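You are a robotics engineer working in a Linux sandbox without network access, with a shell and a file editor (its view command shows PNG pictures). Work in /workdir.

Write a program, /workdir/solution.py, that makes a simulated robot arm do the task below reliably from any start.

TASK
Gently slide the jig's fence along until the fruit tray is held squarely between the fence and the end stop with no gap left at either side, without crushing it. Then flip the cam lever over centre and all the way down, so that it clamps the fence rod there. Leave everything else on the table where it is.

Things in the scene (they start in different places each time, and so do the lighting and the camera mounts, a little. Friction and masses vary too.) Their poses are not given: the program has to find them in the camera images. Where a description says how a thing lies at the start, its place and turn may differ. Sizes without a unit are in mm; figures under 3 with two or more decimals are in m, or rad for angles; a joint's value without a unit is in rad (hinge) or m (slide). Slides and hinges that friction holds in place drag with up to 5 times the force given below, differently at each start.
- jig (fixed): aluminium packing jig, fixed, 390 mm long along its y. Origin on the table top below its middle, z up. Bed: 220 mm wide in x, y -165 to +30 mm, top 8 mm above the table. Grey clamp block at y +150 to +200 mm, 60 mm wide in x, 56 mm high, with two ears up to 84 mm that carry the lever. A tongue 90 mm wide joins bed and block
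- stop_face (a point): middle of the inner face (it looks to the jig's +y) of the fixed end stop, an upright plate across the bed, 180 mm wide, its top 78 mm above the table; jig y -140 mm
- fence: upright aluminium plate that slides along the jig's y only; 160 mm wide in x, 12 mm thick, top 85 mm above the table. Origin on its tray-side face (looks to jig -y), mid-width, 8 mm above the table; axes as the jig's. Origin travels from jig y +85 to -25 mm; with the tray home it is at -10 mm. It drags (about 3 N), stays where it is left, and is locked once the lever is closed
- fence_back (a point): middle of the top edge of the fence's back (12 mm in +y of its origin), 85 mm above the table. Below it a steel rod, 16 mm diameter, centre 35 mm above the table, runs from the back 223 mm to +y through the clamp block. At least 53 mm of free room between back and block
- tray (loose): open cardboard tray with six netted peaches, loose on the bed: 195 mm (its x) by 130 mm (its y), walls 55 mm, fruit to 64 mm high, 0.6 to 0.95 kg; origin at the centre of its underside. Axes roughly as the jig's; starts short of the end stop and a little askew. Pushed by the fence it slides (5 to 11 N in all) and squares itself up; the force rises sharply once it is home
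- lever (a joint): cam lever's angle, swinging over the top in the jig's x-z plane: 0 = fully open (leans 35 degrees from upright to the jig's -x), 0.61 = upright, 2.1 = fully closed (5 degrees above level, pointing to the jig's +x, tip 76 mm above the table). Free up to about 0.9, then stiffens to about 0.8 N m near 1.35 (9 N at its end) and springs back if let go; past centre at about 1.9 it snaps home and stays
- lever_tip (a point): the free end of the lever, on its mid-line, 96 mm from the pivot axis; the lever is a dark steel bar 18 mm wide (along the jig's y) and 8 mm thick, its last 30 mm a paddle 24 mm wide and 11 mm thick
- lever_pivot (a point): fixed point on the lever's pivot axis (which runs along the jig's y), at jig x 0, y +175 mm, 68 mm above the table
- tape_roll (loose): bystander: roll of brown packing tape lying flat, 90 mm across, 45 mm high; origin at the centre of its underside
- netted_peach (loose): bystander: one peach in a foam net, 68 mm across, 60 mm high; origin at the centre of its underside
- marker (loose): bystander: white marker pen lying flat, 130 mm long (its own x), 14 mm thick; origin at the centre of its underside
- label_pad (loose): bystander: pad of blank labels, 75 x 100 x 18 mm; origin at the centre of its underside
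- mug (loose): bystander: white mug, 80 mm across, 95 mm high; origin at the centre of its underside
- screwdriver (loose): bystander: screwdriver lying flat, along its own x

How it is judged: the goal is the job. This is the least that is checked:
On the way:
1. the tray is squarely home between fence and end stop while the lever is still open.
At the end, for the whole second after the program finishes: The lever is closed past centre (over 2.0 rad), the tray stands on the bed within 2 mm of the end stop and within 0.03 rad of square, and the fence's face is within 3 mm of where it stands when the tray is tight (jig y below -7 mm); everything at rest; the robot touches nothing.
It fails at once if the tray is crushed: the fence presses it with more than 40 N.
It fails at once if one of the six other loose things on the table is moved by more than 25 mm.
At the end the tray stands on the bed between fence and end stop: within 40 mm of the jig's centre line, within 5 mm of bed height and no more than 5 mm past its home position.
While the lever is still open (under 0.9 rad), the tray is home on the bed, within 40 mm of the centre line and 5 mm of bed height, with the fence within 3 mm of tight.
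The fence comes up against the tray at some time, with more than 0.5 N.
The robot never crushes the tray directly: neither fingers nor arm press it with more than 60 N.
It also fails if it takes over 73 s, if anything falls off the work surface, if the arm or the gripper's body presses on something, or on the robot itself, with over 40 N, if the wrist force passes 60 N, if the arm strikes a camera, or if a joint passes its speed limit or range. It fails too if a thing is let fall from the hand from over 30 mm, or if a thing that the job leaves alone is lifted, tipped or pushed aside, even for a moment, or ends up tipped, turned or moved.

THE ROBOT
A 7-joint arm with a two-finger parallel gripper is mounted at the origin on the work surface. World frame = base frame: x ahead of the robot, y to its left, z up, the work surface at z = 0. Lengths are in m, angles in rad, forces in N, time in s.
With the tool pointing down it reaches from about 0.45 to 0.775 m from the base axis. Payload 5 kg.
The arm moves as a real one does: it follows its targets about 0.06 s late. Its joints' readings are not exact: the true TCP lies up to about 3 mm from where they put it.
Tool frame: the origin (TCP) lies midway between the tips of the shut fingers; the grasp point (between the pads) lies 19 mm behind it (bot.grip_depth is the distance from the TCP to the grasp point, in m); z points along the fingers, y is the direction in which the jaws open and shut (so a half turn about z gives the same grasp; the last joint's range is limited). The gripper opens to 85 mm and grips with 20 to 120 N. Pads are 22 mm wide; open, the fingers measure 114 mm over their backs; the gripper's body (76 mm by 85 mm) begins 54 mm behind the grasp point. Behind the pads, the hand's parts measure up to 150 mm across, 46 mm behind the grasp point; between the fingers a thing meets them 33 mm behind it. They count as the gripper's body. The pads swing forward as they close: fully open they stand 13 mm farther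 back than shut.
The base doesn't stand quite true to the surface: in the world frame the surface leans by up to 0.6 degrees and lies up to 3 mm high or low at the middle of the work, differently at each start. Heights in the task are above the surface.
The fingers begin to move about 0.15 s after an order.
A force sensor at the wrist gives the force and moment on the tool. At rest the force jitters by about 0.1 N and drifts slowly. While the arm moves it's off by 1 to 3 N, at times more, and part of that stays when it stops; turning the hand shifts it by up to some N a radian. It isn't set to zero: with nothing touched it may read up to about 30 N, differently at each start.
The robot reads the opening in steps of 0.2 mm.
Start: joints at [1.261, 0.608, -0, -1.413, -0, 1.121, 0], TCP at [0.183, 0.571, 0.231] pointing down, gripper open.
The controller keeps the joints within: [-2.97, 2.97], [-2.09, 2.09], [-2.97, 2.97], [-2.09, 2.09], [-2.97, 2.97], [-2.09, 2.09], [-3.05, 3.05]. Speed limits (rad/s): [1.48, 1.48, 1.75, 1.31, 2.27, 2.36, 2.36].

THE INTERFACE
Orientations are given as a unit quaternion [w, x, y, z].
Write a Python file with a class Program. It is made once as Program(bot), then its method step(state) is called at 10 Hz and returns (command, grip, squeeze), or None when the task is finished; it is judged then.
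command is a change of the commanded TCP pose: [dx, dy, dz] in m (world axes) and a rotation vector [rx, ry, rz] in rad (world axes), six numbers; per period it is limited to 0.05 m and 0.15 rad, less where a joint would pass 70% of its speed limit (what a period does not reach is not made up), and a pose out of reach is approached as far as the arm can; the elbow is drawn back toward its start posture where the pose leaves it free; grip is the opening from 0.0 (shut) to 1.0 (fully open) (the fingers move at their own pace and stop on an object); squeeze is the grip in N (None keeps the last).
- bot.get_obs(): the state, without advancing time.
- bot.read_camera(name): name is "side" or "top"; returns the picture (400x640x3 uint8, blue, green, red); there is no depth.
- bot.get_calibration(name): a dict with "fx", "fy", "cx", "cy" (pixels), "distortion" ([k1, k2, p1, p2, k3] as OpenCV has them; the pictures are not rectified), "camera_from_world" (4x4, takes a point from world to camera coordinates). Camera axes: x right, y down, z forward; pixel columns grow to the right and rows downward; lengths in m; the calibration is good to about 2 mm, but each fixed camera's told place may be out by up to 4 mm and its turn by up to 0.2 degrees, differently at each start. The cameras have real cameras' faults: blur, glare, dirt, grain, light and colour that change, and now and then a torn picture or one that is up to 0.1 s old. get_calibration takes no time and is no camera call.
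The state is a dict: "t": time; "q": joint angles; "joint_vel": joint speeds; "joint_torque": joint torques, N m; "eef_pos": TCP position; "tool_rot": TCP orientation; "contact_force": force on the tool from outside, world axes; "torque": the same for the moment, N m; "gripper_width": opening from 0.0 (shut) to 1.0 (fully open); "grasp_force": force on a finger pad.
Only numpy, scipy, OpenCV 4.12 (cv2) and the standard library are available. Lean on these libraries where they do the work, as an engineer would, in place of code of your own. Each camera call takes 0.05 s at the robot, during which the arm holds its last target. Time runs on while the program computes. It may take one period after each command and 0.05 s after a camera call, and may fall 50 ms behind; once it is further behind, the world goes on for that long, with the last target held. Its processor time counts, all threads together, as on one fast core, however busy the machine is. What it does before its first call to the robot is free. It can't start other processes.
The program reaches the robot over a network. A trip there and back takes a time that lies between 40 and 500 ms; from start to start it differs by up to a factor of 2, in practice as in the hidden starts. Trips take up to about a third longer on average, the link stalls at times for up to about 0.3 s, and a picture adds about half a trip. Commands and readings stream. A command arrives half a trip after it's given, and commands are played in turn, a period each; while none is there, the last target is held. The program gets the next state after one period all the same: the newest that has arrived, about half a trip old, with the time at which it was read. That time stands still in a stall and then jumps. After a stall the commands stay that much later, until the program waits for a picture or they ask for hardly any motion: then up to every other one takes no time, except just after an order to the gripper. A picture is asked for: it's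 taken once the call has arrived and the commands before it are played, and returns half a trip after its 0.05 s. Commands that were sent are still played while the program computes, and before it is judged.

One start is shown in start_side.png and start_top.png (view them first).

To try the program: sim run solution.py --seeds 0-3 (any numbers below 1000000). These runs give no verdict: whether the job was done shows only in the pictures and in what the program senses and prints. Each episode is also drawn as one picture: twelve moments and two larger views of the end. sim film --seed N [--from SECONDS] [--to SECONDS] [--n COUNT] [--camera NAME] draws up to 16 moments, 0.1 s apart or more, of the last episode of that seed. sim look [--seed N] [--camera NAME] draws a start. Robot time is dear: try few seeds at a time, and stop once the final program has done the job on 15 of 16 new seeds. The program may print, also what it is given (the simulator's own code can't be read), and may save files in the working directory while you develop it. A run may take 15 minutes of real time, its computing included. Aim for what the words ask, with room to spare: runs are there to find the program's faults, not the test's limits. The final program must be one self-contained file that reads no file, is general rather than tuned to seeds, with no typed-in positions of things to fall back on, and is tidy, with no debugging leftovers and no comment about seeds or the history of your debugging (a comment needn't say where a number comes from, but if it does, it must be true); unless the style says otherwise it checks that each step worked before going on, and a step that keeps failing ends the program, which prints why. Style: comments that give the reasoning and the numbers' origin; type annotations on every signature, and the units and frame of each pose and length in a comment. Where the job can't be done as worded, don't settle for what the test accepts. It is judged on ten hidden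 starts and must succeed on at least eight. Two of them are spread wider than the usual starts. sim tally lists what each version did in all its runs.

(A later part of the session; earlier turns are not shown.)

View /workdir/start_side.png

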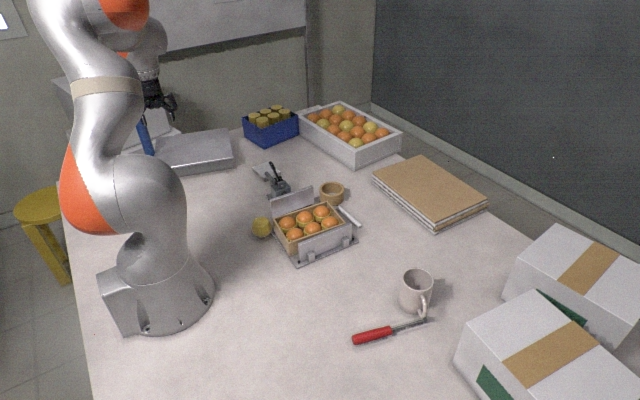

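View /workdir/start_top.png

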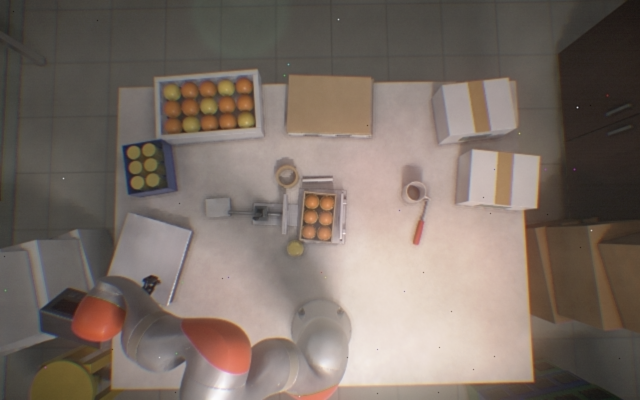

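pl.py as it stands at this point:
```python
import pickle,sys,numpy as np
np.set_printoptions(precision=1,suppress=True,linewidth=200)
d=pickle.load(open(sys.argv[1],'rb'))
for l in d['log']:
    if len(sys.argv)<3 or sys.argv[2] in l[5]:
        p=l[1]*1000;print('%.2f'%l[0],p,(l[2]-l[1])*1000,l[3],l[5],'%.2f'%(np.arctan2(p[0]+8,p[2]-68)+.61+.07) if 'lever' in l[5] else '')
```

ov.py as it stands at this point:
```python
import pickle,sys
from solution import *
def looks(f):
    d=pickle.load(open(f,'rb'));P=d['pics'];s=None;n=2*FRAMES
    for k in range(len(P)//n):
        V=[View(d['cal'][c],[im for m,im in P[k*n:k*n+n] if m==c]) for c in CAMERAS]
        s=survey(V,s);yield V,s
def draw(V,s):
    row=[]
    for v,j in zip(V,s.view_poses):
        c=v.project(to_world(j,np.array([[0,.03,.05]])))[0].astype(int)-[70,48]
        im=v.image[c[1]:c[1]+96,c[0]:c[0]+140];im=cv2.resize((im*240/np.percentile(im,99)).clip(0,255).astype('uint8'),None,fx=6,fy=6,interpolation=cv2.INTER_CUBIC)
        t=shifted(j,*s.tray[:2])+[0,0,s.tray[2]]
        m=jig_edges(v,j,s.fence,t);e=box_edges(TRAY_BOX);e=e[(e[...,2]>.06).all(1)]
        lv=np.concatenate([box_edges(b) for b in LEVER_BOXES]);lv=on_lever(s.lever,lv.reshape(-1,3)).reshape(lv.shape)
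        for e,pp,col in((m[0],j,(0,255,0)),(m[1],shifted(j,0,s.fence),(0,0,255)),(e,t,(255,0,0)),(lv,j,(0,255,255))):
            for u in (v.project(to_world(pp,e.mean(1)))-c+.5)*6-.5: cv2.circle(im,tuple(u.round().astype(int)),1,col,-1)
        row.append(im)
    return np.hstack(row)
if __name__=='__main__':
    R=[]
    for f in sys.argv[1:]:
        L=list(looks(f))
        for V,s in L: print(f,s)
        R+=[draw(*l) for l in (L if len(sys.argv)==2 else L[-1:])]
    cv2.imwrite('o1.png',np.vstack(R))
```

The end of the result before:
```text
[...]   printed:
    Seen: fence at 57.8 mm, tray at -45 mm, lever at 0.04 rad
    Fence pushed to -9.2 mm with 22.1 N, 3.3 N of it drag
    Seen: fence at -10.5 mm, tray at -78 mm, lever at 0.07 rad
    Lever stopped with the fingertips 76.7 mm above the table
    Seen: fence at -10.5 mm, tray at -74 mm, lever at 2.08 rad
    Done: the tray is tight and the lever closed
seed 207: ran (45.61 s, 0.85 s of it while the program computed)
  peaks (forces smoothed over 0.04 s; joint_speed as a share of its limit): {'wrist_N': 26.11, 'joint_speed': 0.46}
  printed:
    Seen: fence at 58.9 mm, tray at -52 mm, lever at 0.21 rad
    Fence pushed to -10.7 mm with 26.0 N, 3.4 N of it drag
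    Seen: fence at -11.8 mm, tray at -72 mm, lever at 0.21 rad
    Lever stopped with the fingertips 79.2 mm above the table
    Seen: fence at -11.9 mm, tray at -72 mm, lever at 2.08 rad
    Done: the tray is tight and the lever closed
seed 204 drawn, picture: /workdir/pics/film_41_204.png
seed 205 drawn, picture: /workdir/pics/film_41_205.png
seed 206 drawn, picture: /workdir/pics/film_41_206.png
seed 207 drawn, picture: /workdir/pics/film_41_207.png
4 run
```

```bash
cd /workdir; mv logs/* old/; cat solution.py tail.py > dev.py; sim run dev.py --seeds 204-205 | grep -E "logs|seed|Try"; for f in logs/*; do echo $f; python3 pl.py $f raise_lever | grep -v lower_to/settle | awk '{$NF="";print}' | cut -c1-100 | tail -n +15 | head -75; done
```

```text
seed 204: ran (58.75 s, 1.04 s of it while the program computed)
    Try 1 to close the lever failed: the pictures do not show it done
    Try 2 to close the lever failed: the pictures do not show it done
    logs/502_146.pkl [ 5.025e-01  1.458e-01 -1.000e-04] -0.15 qmax [1.26 0.95 0.1  1.71 0.05 1.2  1.13]
seed 205: ran (48.42 s, 0.88 s of it while the program computed)
    logs/469_-88.pkl [ 4.693e-01 -8.790e-02 -3.000e-04] -0.16 qmax [1.26 0.77 0.18 2.   0.09 1.12 1.57]
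seed 204 drawn, picture: /workdir/pics/film_43_204.png
seed 205 drawn, picture: /workdir/pics/film_43_205.png
logs/469_-88.pkl
26.30 [-83.3 175. 204.8] [ -0. -0. -13.4] [0. 0.6 0.4] achieve/close_lever/raise_lever/lower_to/move
26.40 [-83.2 175. 200.2] [ -0. -0. -16.3] [-0.2 0.3 0.5] achieve/close_lever/raise_lever/lower_to/mo
26.50 [-83.2 175. 194.4] [ -0. -0. -18.6] [-0.8 -0.3 -0. ] achieve/close_lever/raise_lever/lower_to/
26.60 [-83.3 175. 187.4] [ -0. -0. -20.4] [-0.5 0.1 0.1] achieve/close_lever/raise_lever/lower_to/mo
26.70 [-83.3 175. 179.5] [ -0. -0. -21.6] [-0.1 0.3 0.6] achieve/close_lever/raise_lever/lower_to/mo
26.80 [-83.3 175. 171. ] [ -0. -0. -22.1] [ 0.1 -0.1 0.3] achieve/close_lever/raise_lever/lower_to/m
26.90 [-83.3 175. 162.1] [ -0. -0. -22.] [-0.8 -0.1 -0.2] achieve/close_lever/raise_lever/lower_to/m
27.00 [-83.3 175. 153. ] [ -0. -0. -21.1] [-0.2 0.3 0.4] achieve/close_lever/raise_lever/lower_to/mo
27.10 [-83.3 175. 144.1] [ -0. -0. -19.7] [-0.2 -0.1 0.2] achieve/close_lever/raise_lever/lower_to/m
27.20 [-83.3 175. 135.7] [ 0. -0. -17.6] [-0.2 0.2 0.6] achieve/close_lever/raise_lever/lower_to/mov
27.30 [-83.3 175. 127.9] [ 0. -0. -15.] [-0.2 0. 1.2] achieve/close_lever/raise_lever/lower_to/move 
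27.40 [-83.3 175. 121. ] [ 0. 0. -12.] [-0. -0.6 0.3] achieve/close_lever/raise_lever/lower_to/move 
27.50 [-83.3 175. 115.2] [ 0. -0. -8.6] [-0.1 -0.3 0.2] achieve/close_lever/raise_lever/lower_to/mov
27.60 [-83.3 175. 110.7] [ 0.1 0. -4.9] [ 0.1 0. -0.1] achieve/close_lever/raise_lever/lower_to/move
28.00 [-83.3 175. 105.9] [ 1.2 -0. 0.9] [0. 0. 0.] achieve/close_lever/raise_lever/feel 
28.10 [-83.3 175. 105.9] [2.3 0. 1.9] [-0. -0. -0.1] achieve/close_lever/raise_lever/feel 
28.20 [-82.7 175. 106.4] [ 2.9 -0. 2.3] [ 0.4 -0.2 -1.1] achieve/close_lever/raise_lever/feel 
28.30 [-81.5 175. 107.3] [ 2.8 -0. 2.3] [ 0.3 -0.1 -1.1] achieve/close_lever/raise_lever/feel 
28.40 [-80.4 175. 108.3] [2.8 0. 2.3] [ 0.4 0.2 -1.1] achieve/close_lever/raise_lever/feel 
28.50 [-79.2 175. 109.2] [ 2.8 -0. 2.3] [ 0.7 0.6 -1.1] achieve/close_lever/raise_lever/feel 
28.60 [-78.1 175. 110.2] [ 2.8 -0. 2.3] [ 0.4 0.3 -0.8] achieve/close_lever/raise_lever/feel 
28.70 [-76.9 175. 111.1] [2.8 0. 2.3] [ 0.8 0.2 -0.8] achieve/close_lever/raise_lever/feel 
28.80 [-75.8 175. 112.1] [2.8 0. 2.3] [ 0.8 -0.2 -0.8] achieve/close_lever/raise_lever/feel 
28.90 [-74.6 175. 113. ] [ 2.8 -0. 2.3] [ 0.3 0.3 -1.2] achieve/close_lever/raise_lever/feel 
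29.00 [-73.5 175. 114. ] [ 2.8 -0. 2.3] [ 0.4 0.1 -0.9] achieve/close_lever/raise_lever/feel 
29.10 [-72.3 175. 114.9] [ 2.8 -0. 2.3] [ 0.2 0.2 -0.6] achieve/close_lever/raise_lever/feel 
29.20 [-71.3 175. 115.8] [3. 0. 2.4] [-0.7 0.4 -2.6] achieve/close_lever/raise_lever/feel 
29.30 [-70.2 175. 116.8] [3. 0. 2.4] [-0.8 0.3 -2.2] achieve/close_lever/raise_lever/feel 
29.40 [-69. 175. 117.7] [3. 0. 2.4] [-1. 0.3 -1.9] achieve/close_lever/raise_lever/feel 
29.50 [-67.9 175. 118.7] [3. 0. 2.4] [-0.6 0. -2.1] achieve/close_lever/raise_lever/feel 
29.60 [-66.7 175. 119.6] [3. 0. 2.4] [-0.9 -0.1 -2.5] achieve/close_lever/raise_lever/feel 
29.70 [-65.6 175. 120.6] [3. 0. 2.4] [-0.3 0. -2.9] achieve/close_lever/raise_lever/feel 
29.80 [-64.4 175. 121.5] [3. 0. 2.3] [-0.5 -0.2 -2.6] achieve/close_lever/raise_lever/feel 
29.90 [-63.3 175. 122.5] [3. 0. 2.4] [-0.8 -0.1 -2.4] achieve/close_lever/raise_lever/feel 
30.00 [-62.1 175. 123.4] [3. 0. 2.3] [-0.5 -0.1 -2.4] achieve/close_lever/raise_lever/feel 
30.10 [-60.9 175. 124.3] [3.1 0. 2.2] [-0.5 -0.2 -2.4] achieve/close_lever/raise_lever/feel 
30.20 [-59.8 175. 125.2] [3.1 0. 2.2] [-0.6 0.1 -2.2] achieve/close_lever/raise_lever/feel 
30.30 [-58.6 175. 126.1] [3.1 0. 2.2] [-0.6 0.1 -2. ] achieve/close_lever/raise_lever/feel 
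30.40 [-57.4 175. 127. ] [3.1 0. 2.2] [-0.8 0.3 -2. ] achieve/close_lever/raise_lever/feel 
30.50 [-56.2 175. 127.9] [3.2 0. 2.1] [-0.6 -0.2 -2.5] achieve/close_lever/raise_lever/feel 
30.60 [-55. 175. 128.7] [3.2 0. 2.1] [-0.9 -0.3 -1.8] achieve/close_lever/raise_lever/feel 
30.70 [-53.7 175. 129.6] [3.2 0. 2. ] [-0.4 -0.4 -2.2] achieve/close_lever/raise_lever/feel 
30.80 [-52.5 175. 130.4] [3.2 0. 2. ] [-0.3 -0.1 -2.5] achieve/close_lever/raise_lever/feel 
30.90 [-51.2 175. 131.2] [3.3 0. 2. ] [-0.6 -0.1 -2.4] achieve/close_lever/raise_lever/feel 
31.00 [-50. 175. 132.] [3.3 0. 1.9] [-0.5 -0.2 -2.1] achieve/close_lever/raise_lever/feel 
31.10 [-48.7 175. 132.8] [3.4 0. 1.9] [-0.5 0.1 -2.2] achieve/close_lever/raise_lever/feel 
31.20 [-47.4 175. 133.5] [3.4 0. 1.9] [-1.3 -0. -1.9] achieve/close_lever/raise_lever/feel 
31.30 [-46.1 175. 134.3] [3.4 0. 1.9] [-0.8 0.3 -2.1] achieve/close_lever/raise_lever/feel 
31.40 [-44.8 175. 135. ] [3.4 0. 1.8] [-1. -0.1 -2.2] achieve/close_lever/raise_lever/feel 
31.50 [-43.5 175. 135.7] [3.4 0. 1.7] [-0.8 -0.3 -2.2] achieve/close_lever/raise_lever/feel 
31.60 [-42.2 175. 136.4] [3.4 0. 1.7] [-0.5 0.1 -2.1] achieve/close_lever/raise_lever/feel 
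31.70 [-40.9 175. 137.1] [3.5 0. 1.7] [-0.5 -0.1 -2.7] achieve/close_lever/raise_lever/feel 
31.80 [-39.5 175. 137.8] [3.5 0. 1.6] [-0.6 -0.3 -2.1] achieve/close_lever/raise_lever/feel 
31.90 [-38.2 175. 138.4] [3.5 0. 1.6] [-0.5 -0.1 -2.2] achieve/close_lever/raise_lever/feel 
32.00 [-36.9 175. 139. ] [3.5 0. 1.5] [-0.9 0.2 -2.4] achieve/close_lever/raise_lever/feel 
32.10 [-35.5 175. 139.6] [3.5 0. 1.5] [-0.5 0.2 -2.5] achieve/close_lever/raise_lever/feel 
32.20 [-34.1 175. 140.2] [3.6 0. 1.5] [-0.8 0. -2.7] achieve/close_lever/raise_lever/feel 
32.30 [-32.8 175. 140.8] [3.6 0. 1.4] [-0.9 0.1 -2.6] achieve/close_lever/raise_lever/feel 
32.40 [-31.4 175. 141.4] [3.6 0. 1.4] [-1.3 0.2 -2.7] achieve/close_lever/raise_lever/feel 
32.50 [-30. 175. 141.9] [3.6 0. 1.4] [-0.8 0.3 -2.5] achieve/close_lever/raise_lever/feel 
32.60 [-28.6 175. 142.5] [3.6 0. 1.3] [-0.8 0.1 -2.2] achieve/close_lever/raise_lever/feel 
32.70 [-27.2 175. 143. ] [3.7 0. 1.2] [-0.8 0.1 -2.5] achieve/close_lever/raise_lever/feel 
32.80 [-25.8 175. 143.5] [3.7 0. 1.2] [-1.1 0.4 -2.3] achieve/close_lever/raise_lever/feel 
32.90 [-24.4 175. 144. ] [3.7 0. 1.2] [-0.9 0.2 -2.2] achieve/close_lever/raise_lever/feel 
33.00 [-23. 175. 144.4] [3.7 0. 1.1] [-0.5 -0.1 -2.6] achieve/close_lever/raise_lever/feel 
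33.10 [-21.6 175. 144.8] [3.7 0. 1.1] [-0.9 0.1 -2.6] achieve/close_lever/raise_lever/feel 
33.20 [-20.1 175. 145.3] [3.7 0. 1. ] [-0.2 0.4 -2.7] achieve/close_lever/raise_lever/feel 
33.30 [-18.7 175. 145.7] [3.8 0. 1. ] [-1. 0.2 -2.2] achieve/close_lever/raise_lever/feel 
33.40 [-17.3 175. 146. ] [3.8 0. 1. ] [-1.3 0.3 -2.4] achieve/close_lever/raise_lever/feel 
logs/502_146.pkl
23.71 [-76.8 175. 205.2] [ -0. -0. -14.8] [0.5 0.4 0.2] achieve/close_lever/raise_lever/lower_to/mov
23.81 [-76.8 175. 200.6] [ -0. -0. -17.9] [0.4 0.2 0.1] achieve/close_lever/raise_lever/lower_to/mov
23.91 [-76.8 175. 194.6] [ -0. -0. -20.5] [0.1 0.1 0.6] achieve/close_lever/raise_lever/lower_to/mov
24.01 [-76.8 175. 187.5] [ -0. -0. -22.3] [ 0.6 0.2 -0.5] achieve/close_lever/raise_lever/lower_to/m
24.11 [-76.8 175. 179.5] [ -0. -0. -23.4] [ 0.4 -0.6 0.3] achieve/close_lever/raise_lever/lower_to/m
24.21 [-76.8 175. 170.8] [ -0. -0. -23.7] [0.2 0.3 0. ] achieve/close_lever/raise_lever/lower_to/mov
24.31 [-76.8 175. 161.8] [ -0. -0. -23.1] [ 0.6 -0.1 -0. ] achieve/close_lever/raise_lever/lower_to/
24.41 [-76.9 175. 152.7] [ 0. -0. -21.8] [ 0.3 -0.7 -0.5] achieve/close_lever/raise_lever/lower_to/m
24.51 [-76.9 175. 144. ] [ 0. -0. -19.8] [ 0.5 -0.1 -0.8] achieve/close_lever/raise_lever/lower_to/m
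24.61 [-76.9 175. 135.7] [ 0. 0. -17.] [0.3 0. 0.6] achieve/close_lever/raise_lever/lower_to/move 
24.71 [-76.9 175. 128.4] [ 0. 0. -13.7] [ 0.8 0.1 -0.5] achieve/close_lever/raise_lever/lower_to/mov
24.81 [-76.9 175. 122.1] [ 0. 0. -9.9] [ 0.8 -0.3 -0.1] achieve/close_lever/raise_lever/lower_to/mov
24.91 [-76.9 175. 117.1] [ 0. 0. -5.8] [ 0.1 -0.5 -0.2] achieve/close_lever/raise_lever/lower_to/mov
25.31 [-76.9 175. 111.3] [ 1.2 -0. 0.9] [0. 0. 0.] achieve/close_lever/raise_lever/feel 
25.41 [-76.9 175. 111.3] [ 2.4 -0. 1.8] [-0. -0. -0.1] achieve/close_lever/raise_lever/feel 
25.51 [-76.4 175. 111.6] [3.2 0. 2.4] [-0.1 0.1 -0.2] achieve/close_lever/raise_lever/feel 
25.61 [-75.2 175. 112.5] [3.2 0. 2.4] [-0.1 0.2 -0.5] achieve/close_lever/raise_lever/feel 
25.71 [-74. 175. 113.5] [3.1 0. 2.4] [ 0.3 -0.4 -0.1] achieve/close_lever/raise_lever/feel 
25.81 [-72.8 175. 114.4] [3.2 0. 2.4] [ 0.1 -0. 0.2] achieve/close_lever/raise_lever/feel 
25.91 [-71.6 175. 115.3] [ 3.2 -0. 2.4] [0. 0.2 0.2] achieve/close_lever/raise_lever/feel 
26.01 [-70.4 175. 116.2] [ 3.2 -0. 2.4] [ 0.2 -0.3 0.2] achieve/close_lever/raise_lever/feel 
26.11 [-69.3 175. 117. ] [3.2 0. 2.4] [-0.8 -0.2 -1.1] achieve/close_lever/raise_lever/feel 
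26.21 [-68.1 175. 117.9] [3.2 0. 2.4] [-0.7 -0.2 -1. ] achieve/close_lever/raise_lever/feel 
26.31 [-66.9 175. 118.8] [3.2 0. 2.4] [-0.6 -0.5 -0.8] achieve/close_lever/raise_lever/feel 
26.41 [-65.7 175. 119.7] [3.2 0. 2.4] [-1.1 -0.5 -1.2] achieve/close_lever/raise_lever/feel 
26.51 [-64.5 175. 120.6] [3.2 0. 2.4] [-0.6 -0.1 -0.9] achieve/close_lever/raise_lever/feel 
26.61 [-63.4 175. 121.5] [3.3 0. 2.4] [-0.8 -0.4 -0.6] achieve/close_lever/raise_lever/feel 
26.71 [-62.2 175. 122.4] [3.2 0. 2.4] [-0.9 -0.5 -0.8] achieve/close_lever/raise_lever/feel 
26.81 [-61. 175. 123.3] [3.2 0. 2.4] [-1. -0.3 -1.3] achieve/close_lever/raise_lever/feel 
26.91 [-59.8 175. 124.2] [3.3 0. 2.4] [-0.7 -0.1 -1.1] achieve/close_lever/raise_lever/feel 
27.01 [-58.6 175. 125.2] [3.2 0. 2.4] [-0.9 -0.1 -0.8] achieve/close_lever/raise_lever/feel 
27.11 [-57.4 175. 126. ] [3.2 0. 2.4] [-1. -0.2 -0.9] achieve/close_lever/raise_lever/feel 
27.21 [-56.2 175. 127. ] [3.3 0. 2.3] [-0.8 -0.2 -0.7] achieve/close_lever/raise_lever/feel 
27.31 [-55. 175. 127.9] [3.3 0. 2.3] [-0.5 -0.4 -1.3] achieve/close_lever/raise_lever/feel 
27.41 [-53.8 175. 128.7] [3.4 0. 2.3] [-0.3 -0.5 -1.3] achieve/close_lever/raise_lever/feel 
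27.51 [-52.5 175. 129.6] [3.4 0. 2.2] [-1. -0.3 -1. ] achieve/close_lever/raise_lever/feel 
27.61 [-51.3 175. 130.4] [3.4 0. 2.2] [-0.7 -0.2 -0.8] achieve/close_lever/raise_lever/feel 
27.71 [-50.1 175. 131.3] [3.4 0. 2.1] [-1. -0.4 -0.4] achieve/close_lever/raise_lever/feel 
27.81 [-48.8 175. 132.1] [3.5 0. 2.1] [-0.8 -0.6 -0.5] achieve/close_lever/raise_lever/feel 
27.91 [-47.5 175. 132.9] [3.5 0. 2.1] [-0.6 -0.3 -1.2] achieve/close_lever/raise_lever/feel 
28.01 [-46.2 175. 133.6] [3.5 0. 2. ] [-0.4 0.4 -1. ] achieve/close_lever/raise_lever/feel 
28.11 [-45. 175. 134.4] [3.5 0. 2. ] [-0.4 -0.4 -0.4] achieve/close_lever/raise_lever/feel 
28.21 [-43.6 175. 135.2] [3.5 0. 1.9] [-0.9 -0.8 -0.8] achieve/close_lever/raise_lever/feel 
28.31 [-42.4 175. 135.9] [3.6 0. 1.9] [-1.2 -0.5 -0.7] achieve/close_lever/raise_lever/feel 
28.41 [-41. 175. 136.6] [3.6 0. 1.8] [-0.6 -0. -1. ] achieve/close_lever/raise_lever/feel 
28.51 [-39.7 175. 137.3] [3.6 0. 1.8] [-1. 0.1 -0.6] achieve/close_lever/raise_lever/feel 
28.61 [-38.4 175. 138. ] [3.6 0. 1.8] [-0.8 -0.1 -1.3] achieve/close_lever/raise_lever/feel 
28.71 [-37. 175. 138.6] [3.7 0. 1.7] [-0.9 0.2 -1. ] achieve/close_lever/raise_lever/feel 
28.81 [-35.7 175. 139.3] [3.7 0. 1.6] [-1. -0.3 -1.1] achieve/close_lever/raise_lever/feel 
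28.91 [-34.3 175. 139.9] [3.7 0. 1.6] [-1.3 -0.2 -1.1] achieve/close_lever/raise_lever/feel 
29.01 [-33. 175. 140.5] [3.7 0. 1.6] [-1.3 0. -0.8] achieve/close_lever/raise_lever/feel 
29.11 [-31.6 175. 141.1] [3.8 0. 1.5] [-1.1 -0.4 -1.3] achieve/close_lever/raise_lever/feel 
29.21 [-30.2 175. 141.7] [3.8 0. 1.5] [-1.1 -0.2 -1. ] achieve/close_lever/raise_lever/feel 
29.31 [-28.8 175. 142.3] [3.8 0. 1.4] [-1.1 -0.2 -1.2] achieve/close_lever/raise_lever/feel 
29.41 [-27.4 175. 142.8] [3.8 0. 1.4] [-1.5 0.2 -1.5] achieve/close_lever/raise_lever/feel 
29.51 [-26. 175. 143.3] [3.8 0. 1.3] [-1. 0.1 -1.2] achieve/close_lever/raise_lever/feel 
29.61 [-24.6 175. 143.8] [3.9 0. 1.3] [-1.4 -0. -0.8] achieve/close_lever/raise_lever/feel 
29.71 [-23.2 175. 144.3] [3.9 0. 1.2] [-1.2 -0.2 -0.8] achieve/close_lever/raise_lever/feel 
29.81 [-21.8 175. 144.7] [3.9 0. 1.2] [-1.2 -0.3 -1.3] achieve/close_lever/raise_lever/feel 
29.91 [-20.3 175. 145.2] [3.9 0. 1.1] [-0.7 -0.3 -1. ] achieve/close_lever/raise_lever/feel 
30.01 [-18.9 175. 145.6] [3.9 0. 1. ] [-0.6 0. -1.2] achieve/close_lever/raise_lever/feel 
30.11 [-17.4 175. 146. ] [3.9 0. 1. ] [-0.9 -0.2 -0.9] achieve/close_lever/raise_lever/feel
```

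View /workdir/pics/film_41_205.png

```bash
cd /workdir; python3 ov.py logs/502_146.pkl; python3 -c "
import cv2;a=cv2.imread('o1.png');cv2.imwrite('o1.png',a[:576*3])"; python3 ov.py logs/469_-88.pkl logs/469_-88.pkl >/dev/null;  python3 ov.py logs/502_146.pkl; python3 -c "
import cv2;a=cv2.imread('o1.png');cv2.imwrite('o1.png',a[:576*3])"; python3 pl.py logs/502_146.pkl close_lever/feel | awk '$1<42' | tail -8
```

View /workdir/o1.png

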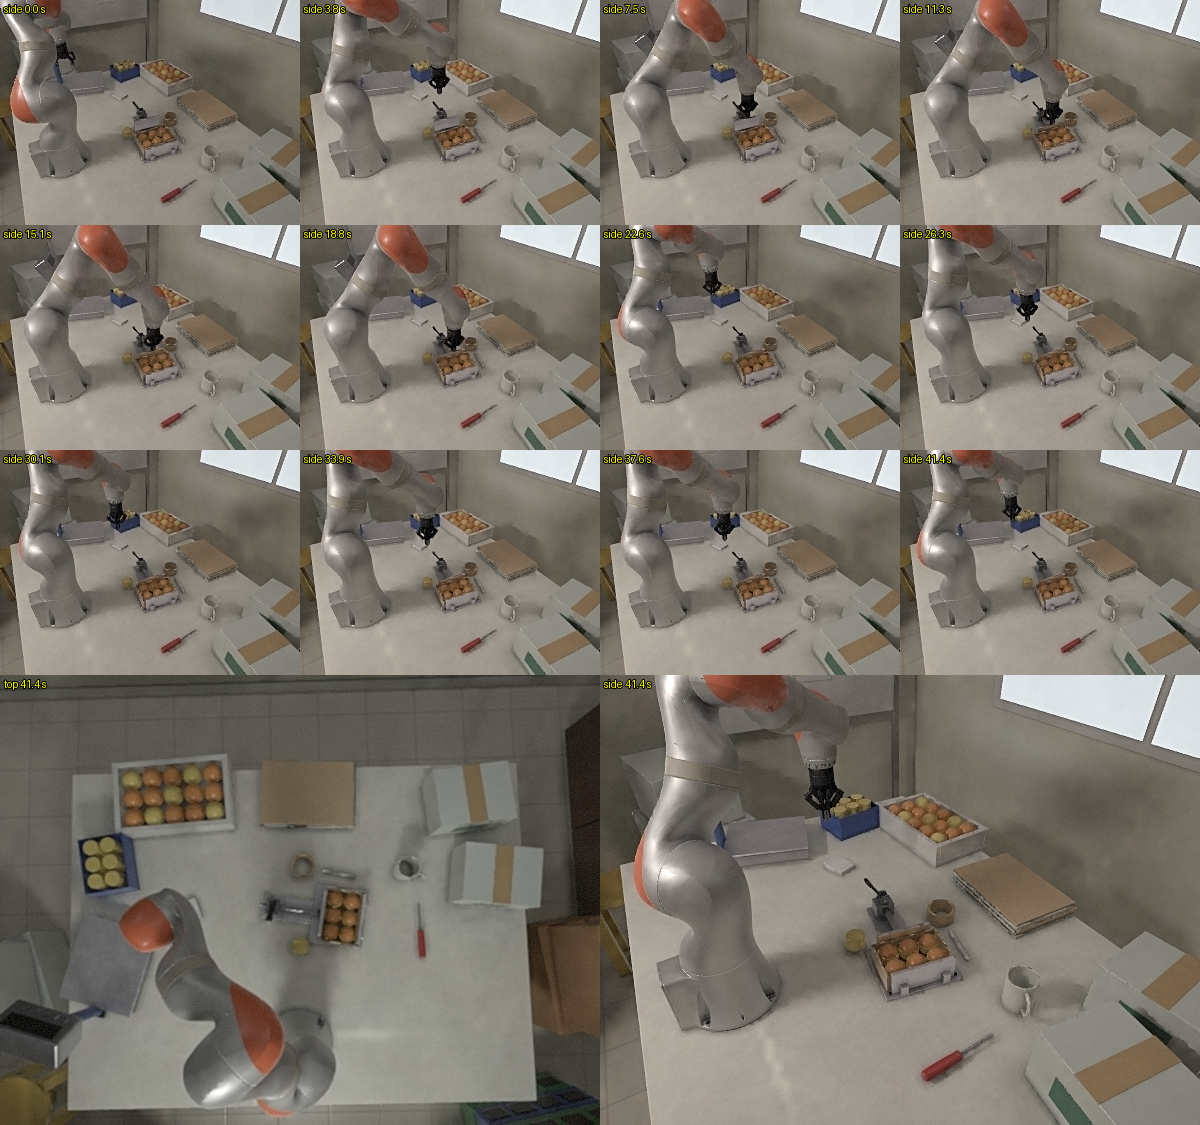

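```text
logs/502_146.pkl fence at 87.9 mm, tray at -53 mm, lever at 0.10 rad
logs/502_146.pkl fence at -6.4 mm, tray at -69 mm, lever at 0.11 rad
logs/502_146.pkl fence at -6.4 mm, tray at -70 mm, lever at 1.99 rad
logs/502_146.pkl fence at -6.2 mm, tray at -70 mm, lever at 1.98 rad
logs/502_146.pkl fence at 87.9 mm, tray at -53 mm, lever at 0.10 rad
logs/502_146.pkl fence at -6.4 mm, tray at -69 mm, lever at 0.11 rad
logs/502_146.pkl fence at -6.4 mm, tray at -70 mm, lever at 1.99 rad
logs/502_146.pkl fence at -6.2 mm, tray at -70 mm, lever at 1.98 rad
38.01 [ 69.5 175.2  83.4] [ 0.3 -0.2 -0.9] [-3.5  0.2  5. ] achieve/close_lever/feel 2.05
38.11 [ 69.6 175.1  83.1] [ 0.3 -0.1 -0.8] [-3.3  0.5  3.9] achieve/close_lever/feel 2.06
38.21 [ 69.6 175.1  82.8] [ 0.3 -0.1 -0.9] [-3.5  0.2  5. ] achieve/close_lever/feel 2.06
38.31 [ 69.7 175.1  82.5] [ 0.3 -0.1 -0.9] [-2.8  0.6  3.8] achieve/close_lever/feel 2.07
38.41 [ 69.8 175.1  82.2] [ 0.3 -0.1 -0.9] [-3.4  0.2  4.9] achieve/close_lever/feel 2.07
38.51 [ 69.8 175.1  81.9] [ 0.3 -0.1 -0.9] [-2.6  0.2  3.6] achieve/close_lever/feel 2.07
38.61 [ 69.9 175.1  81.7] [ 0.3 -0.1 -0.9] [-3.5  0.1  6.8] achieve/close_lever/feel 2.08
38.71 [ 69.9 175.2  81.5] [ 0.3 -0.2 -1.1] [-4.9 -0.4 11.6] achieve/close_lever/feel 2.08
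```

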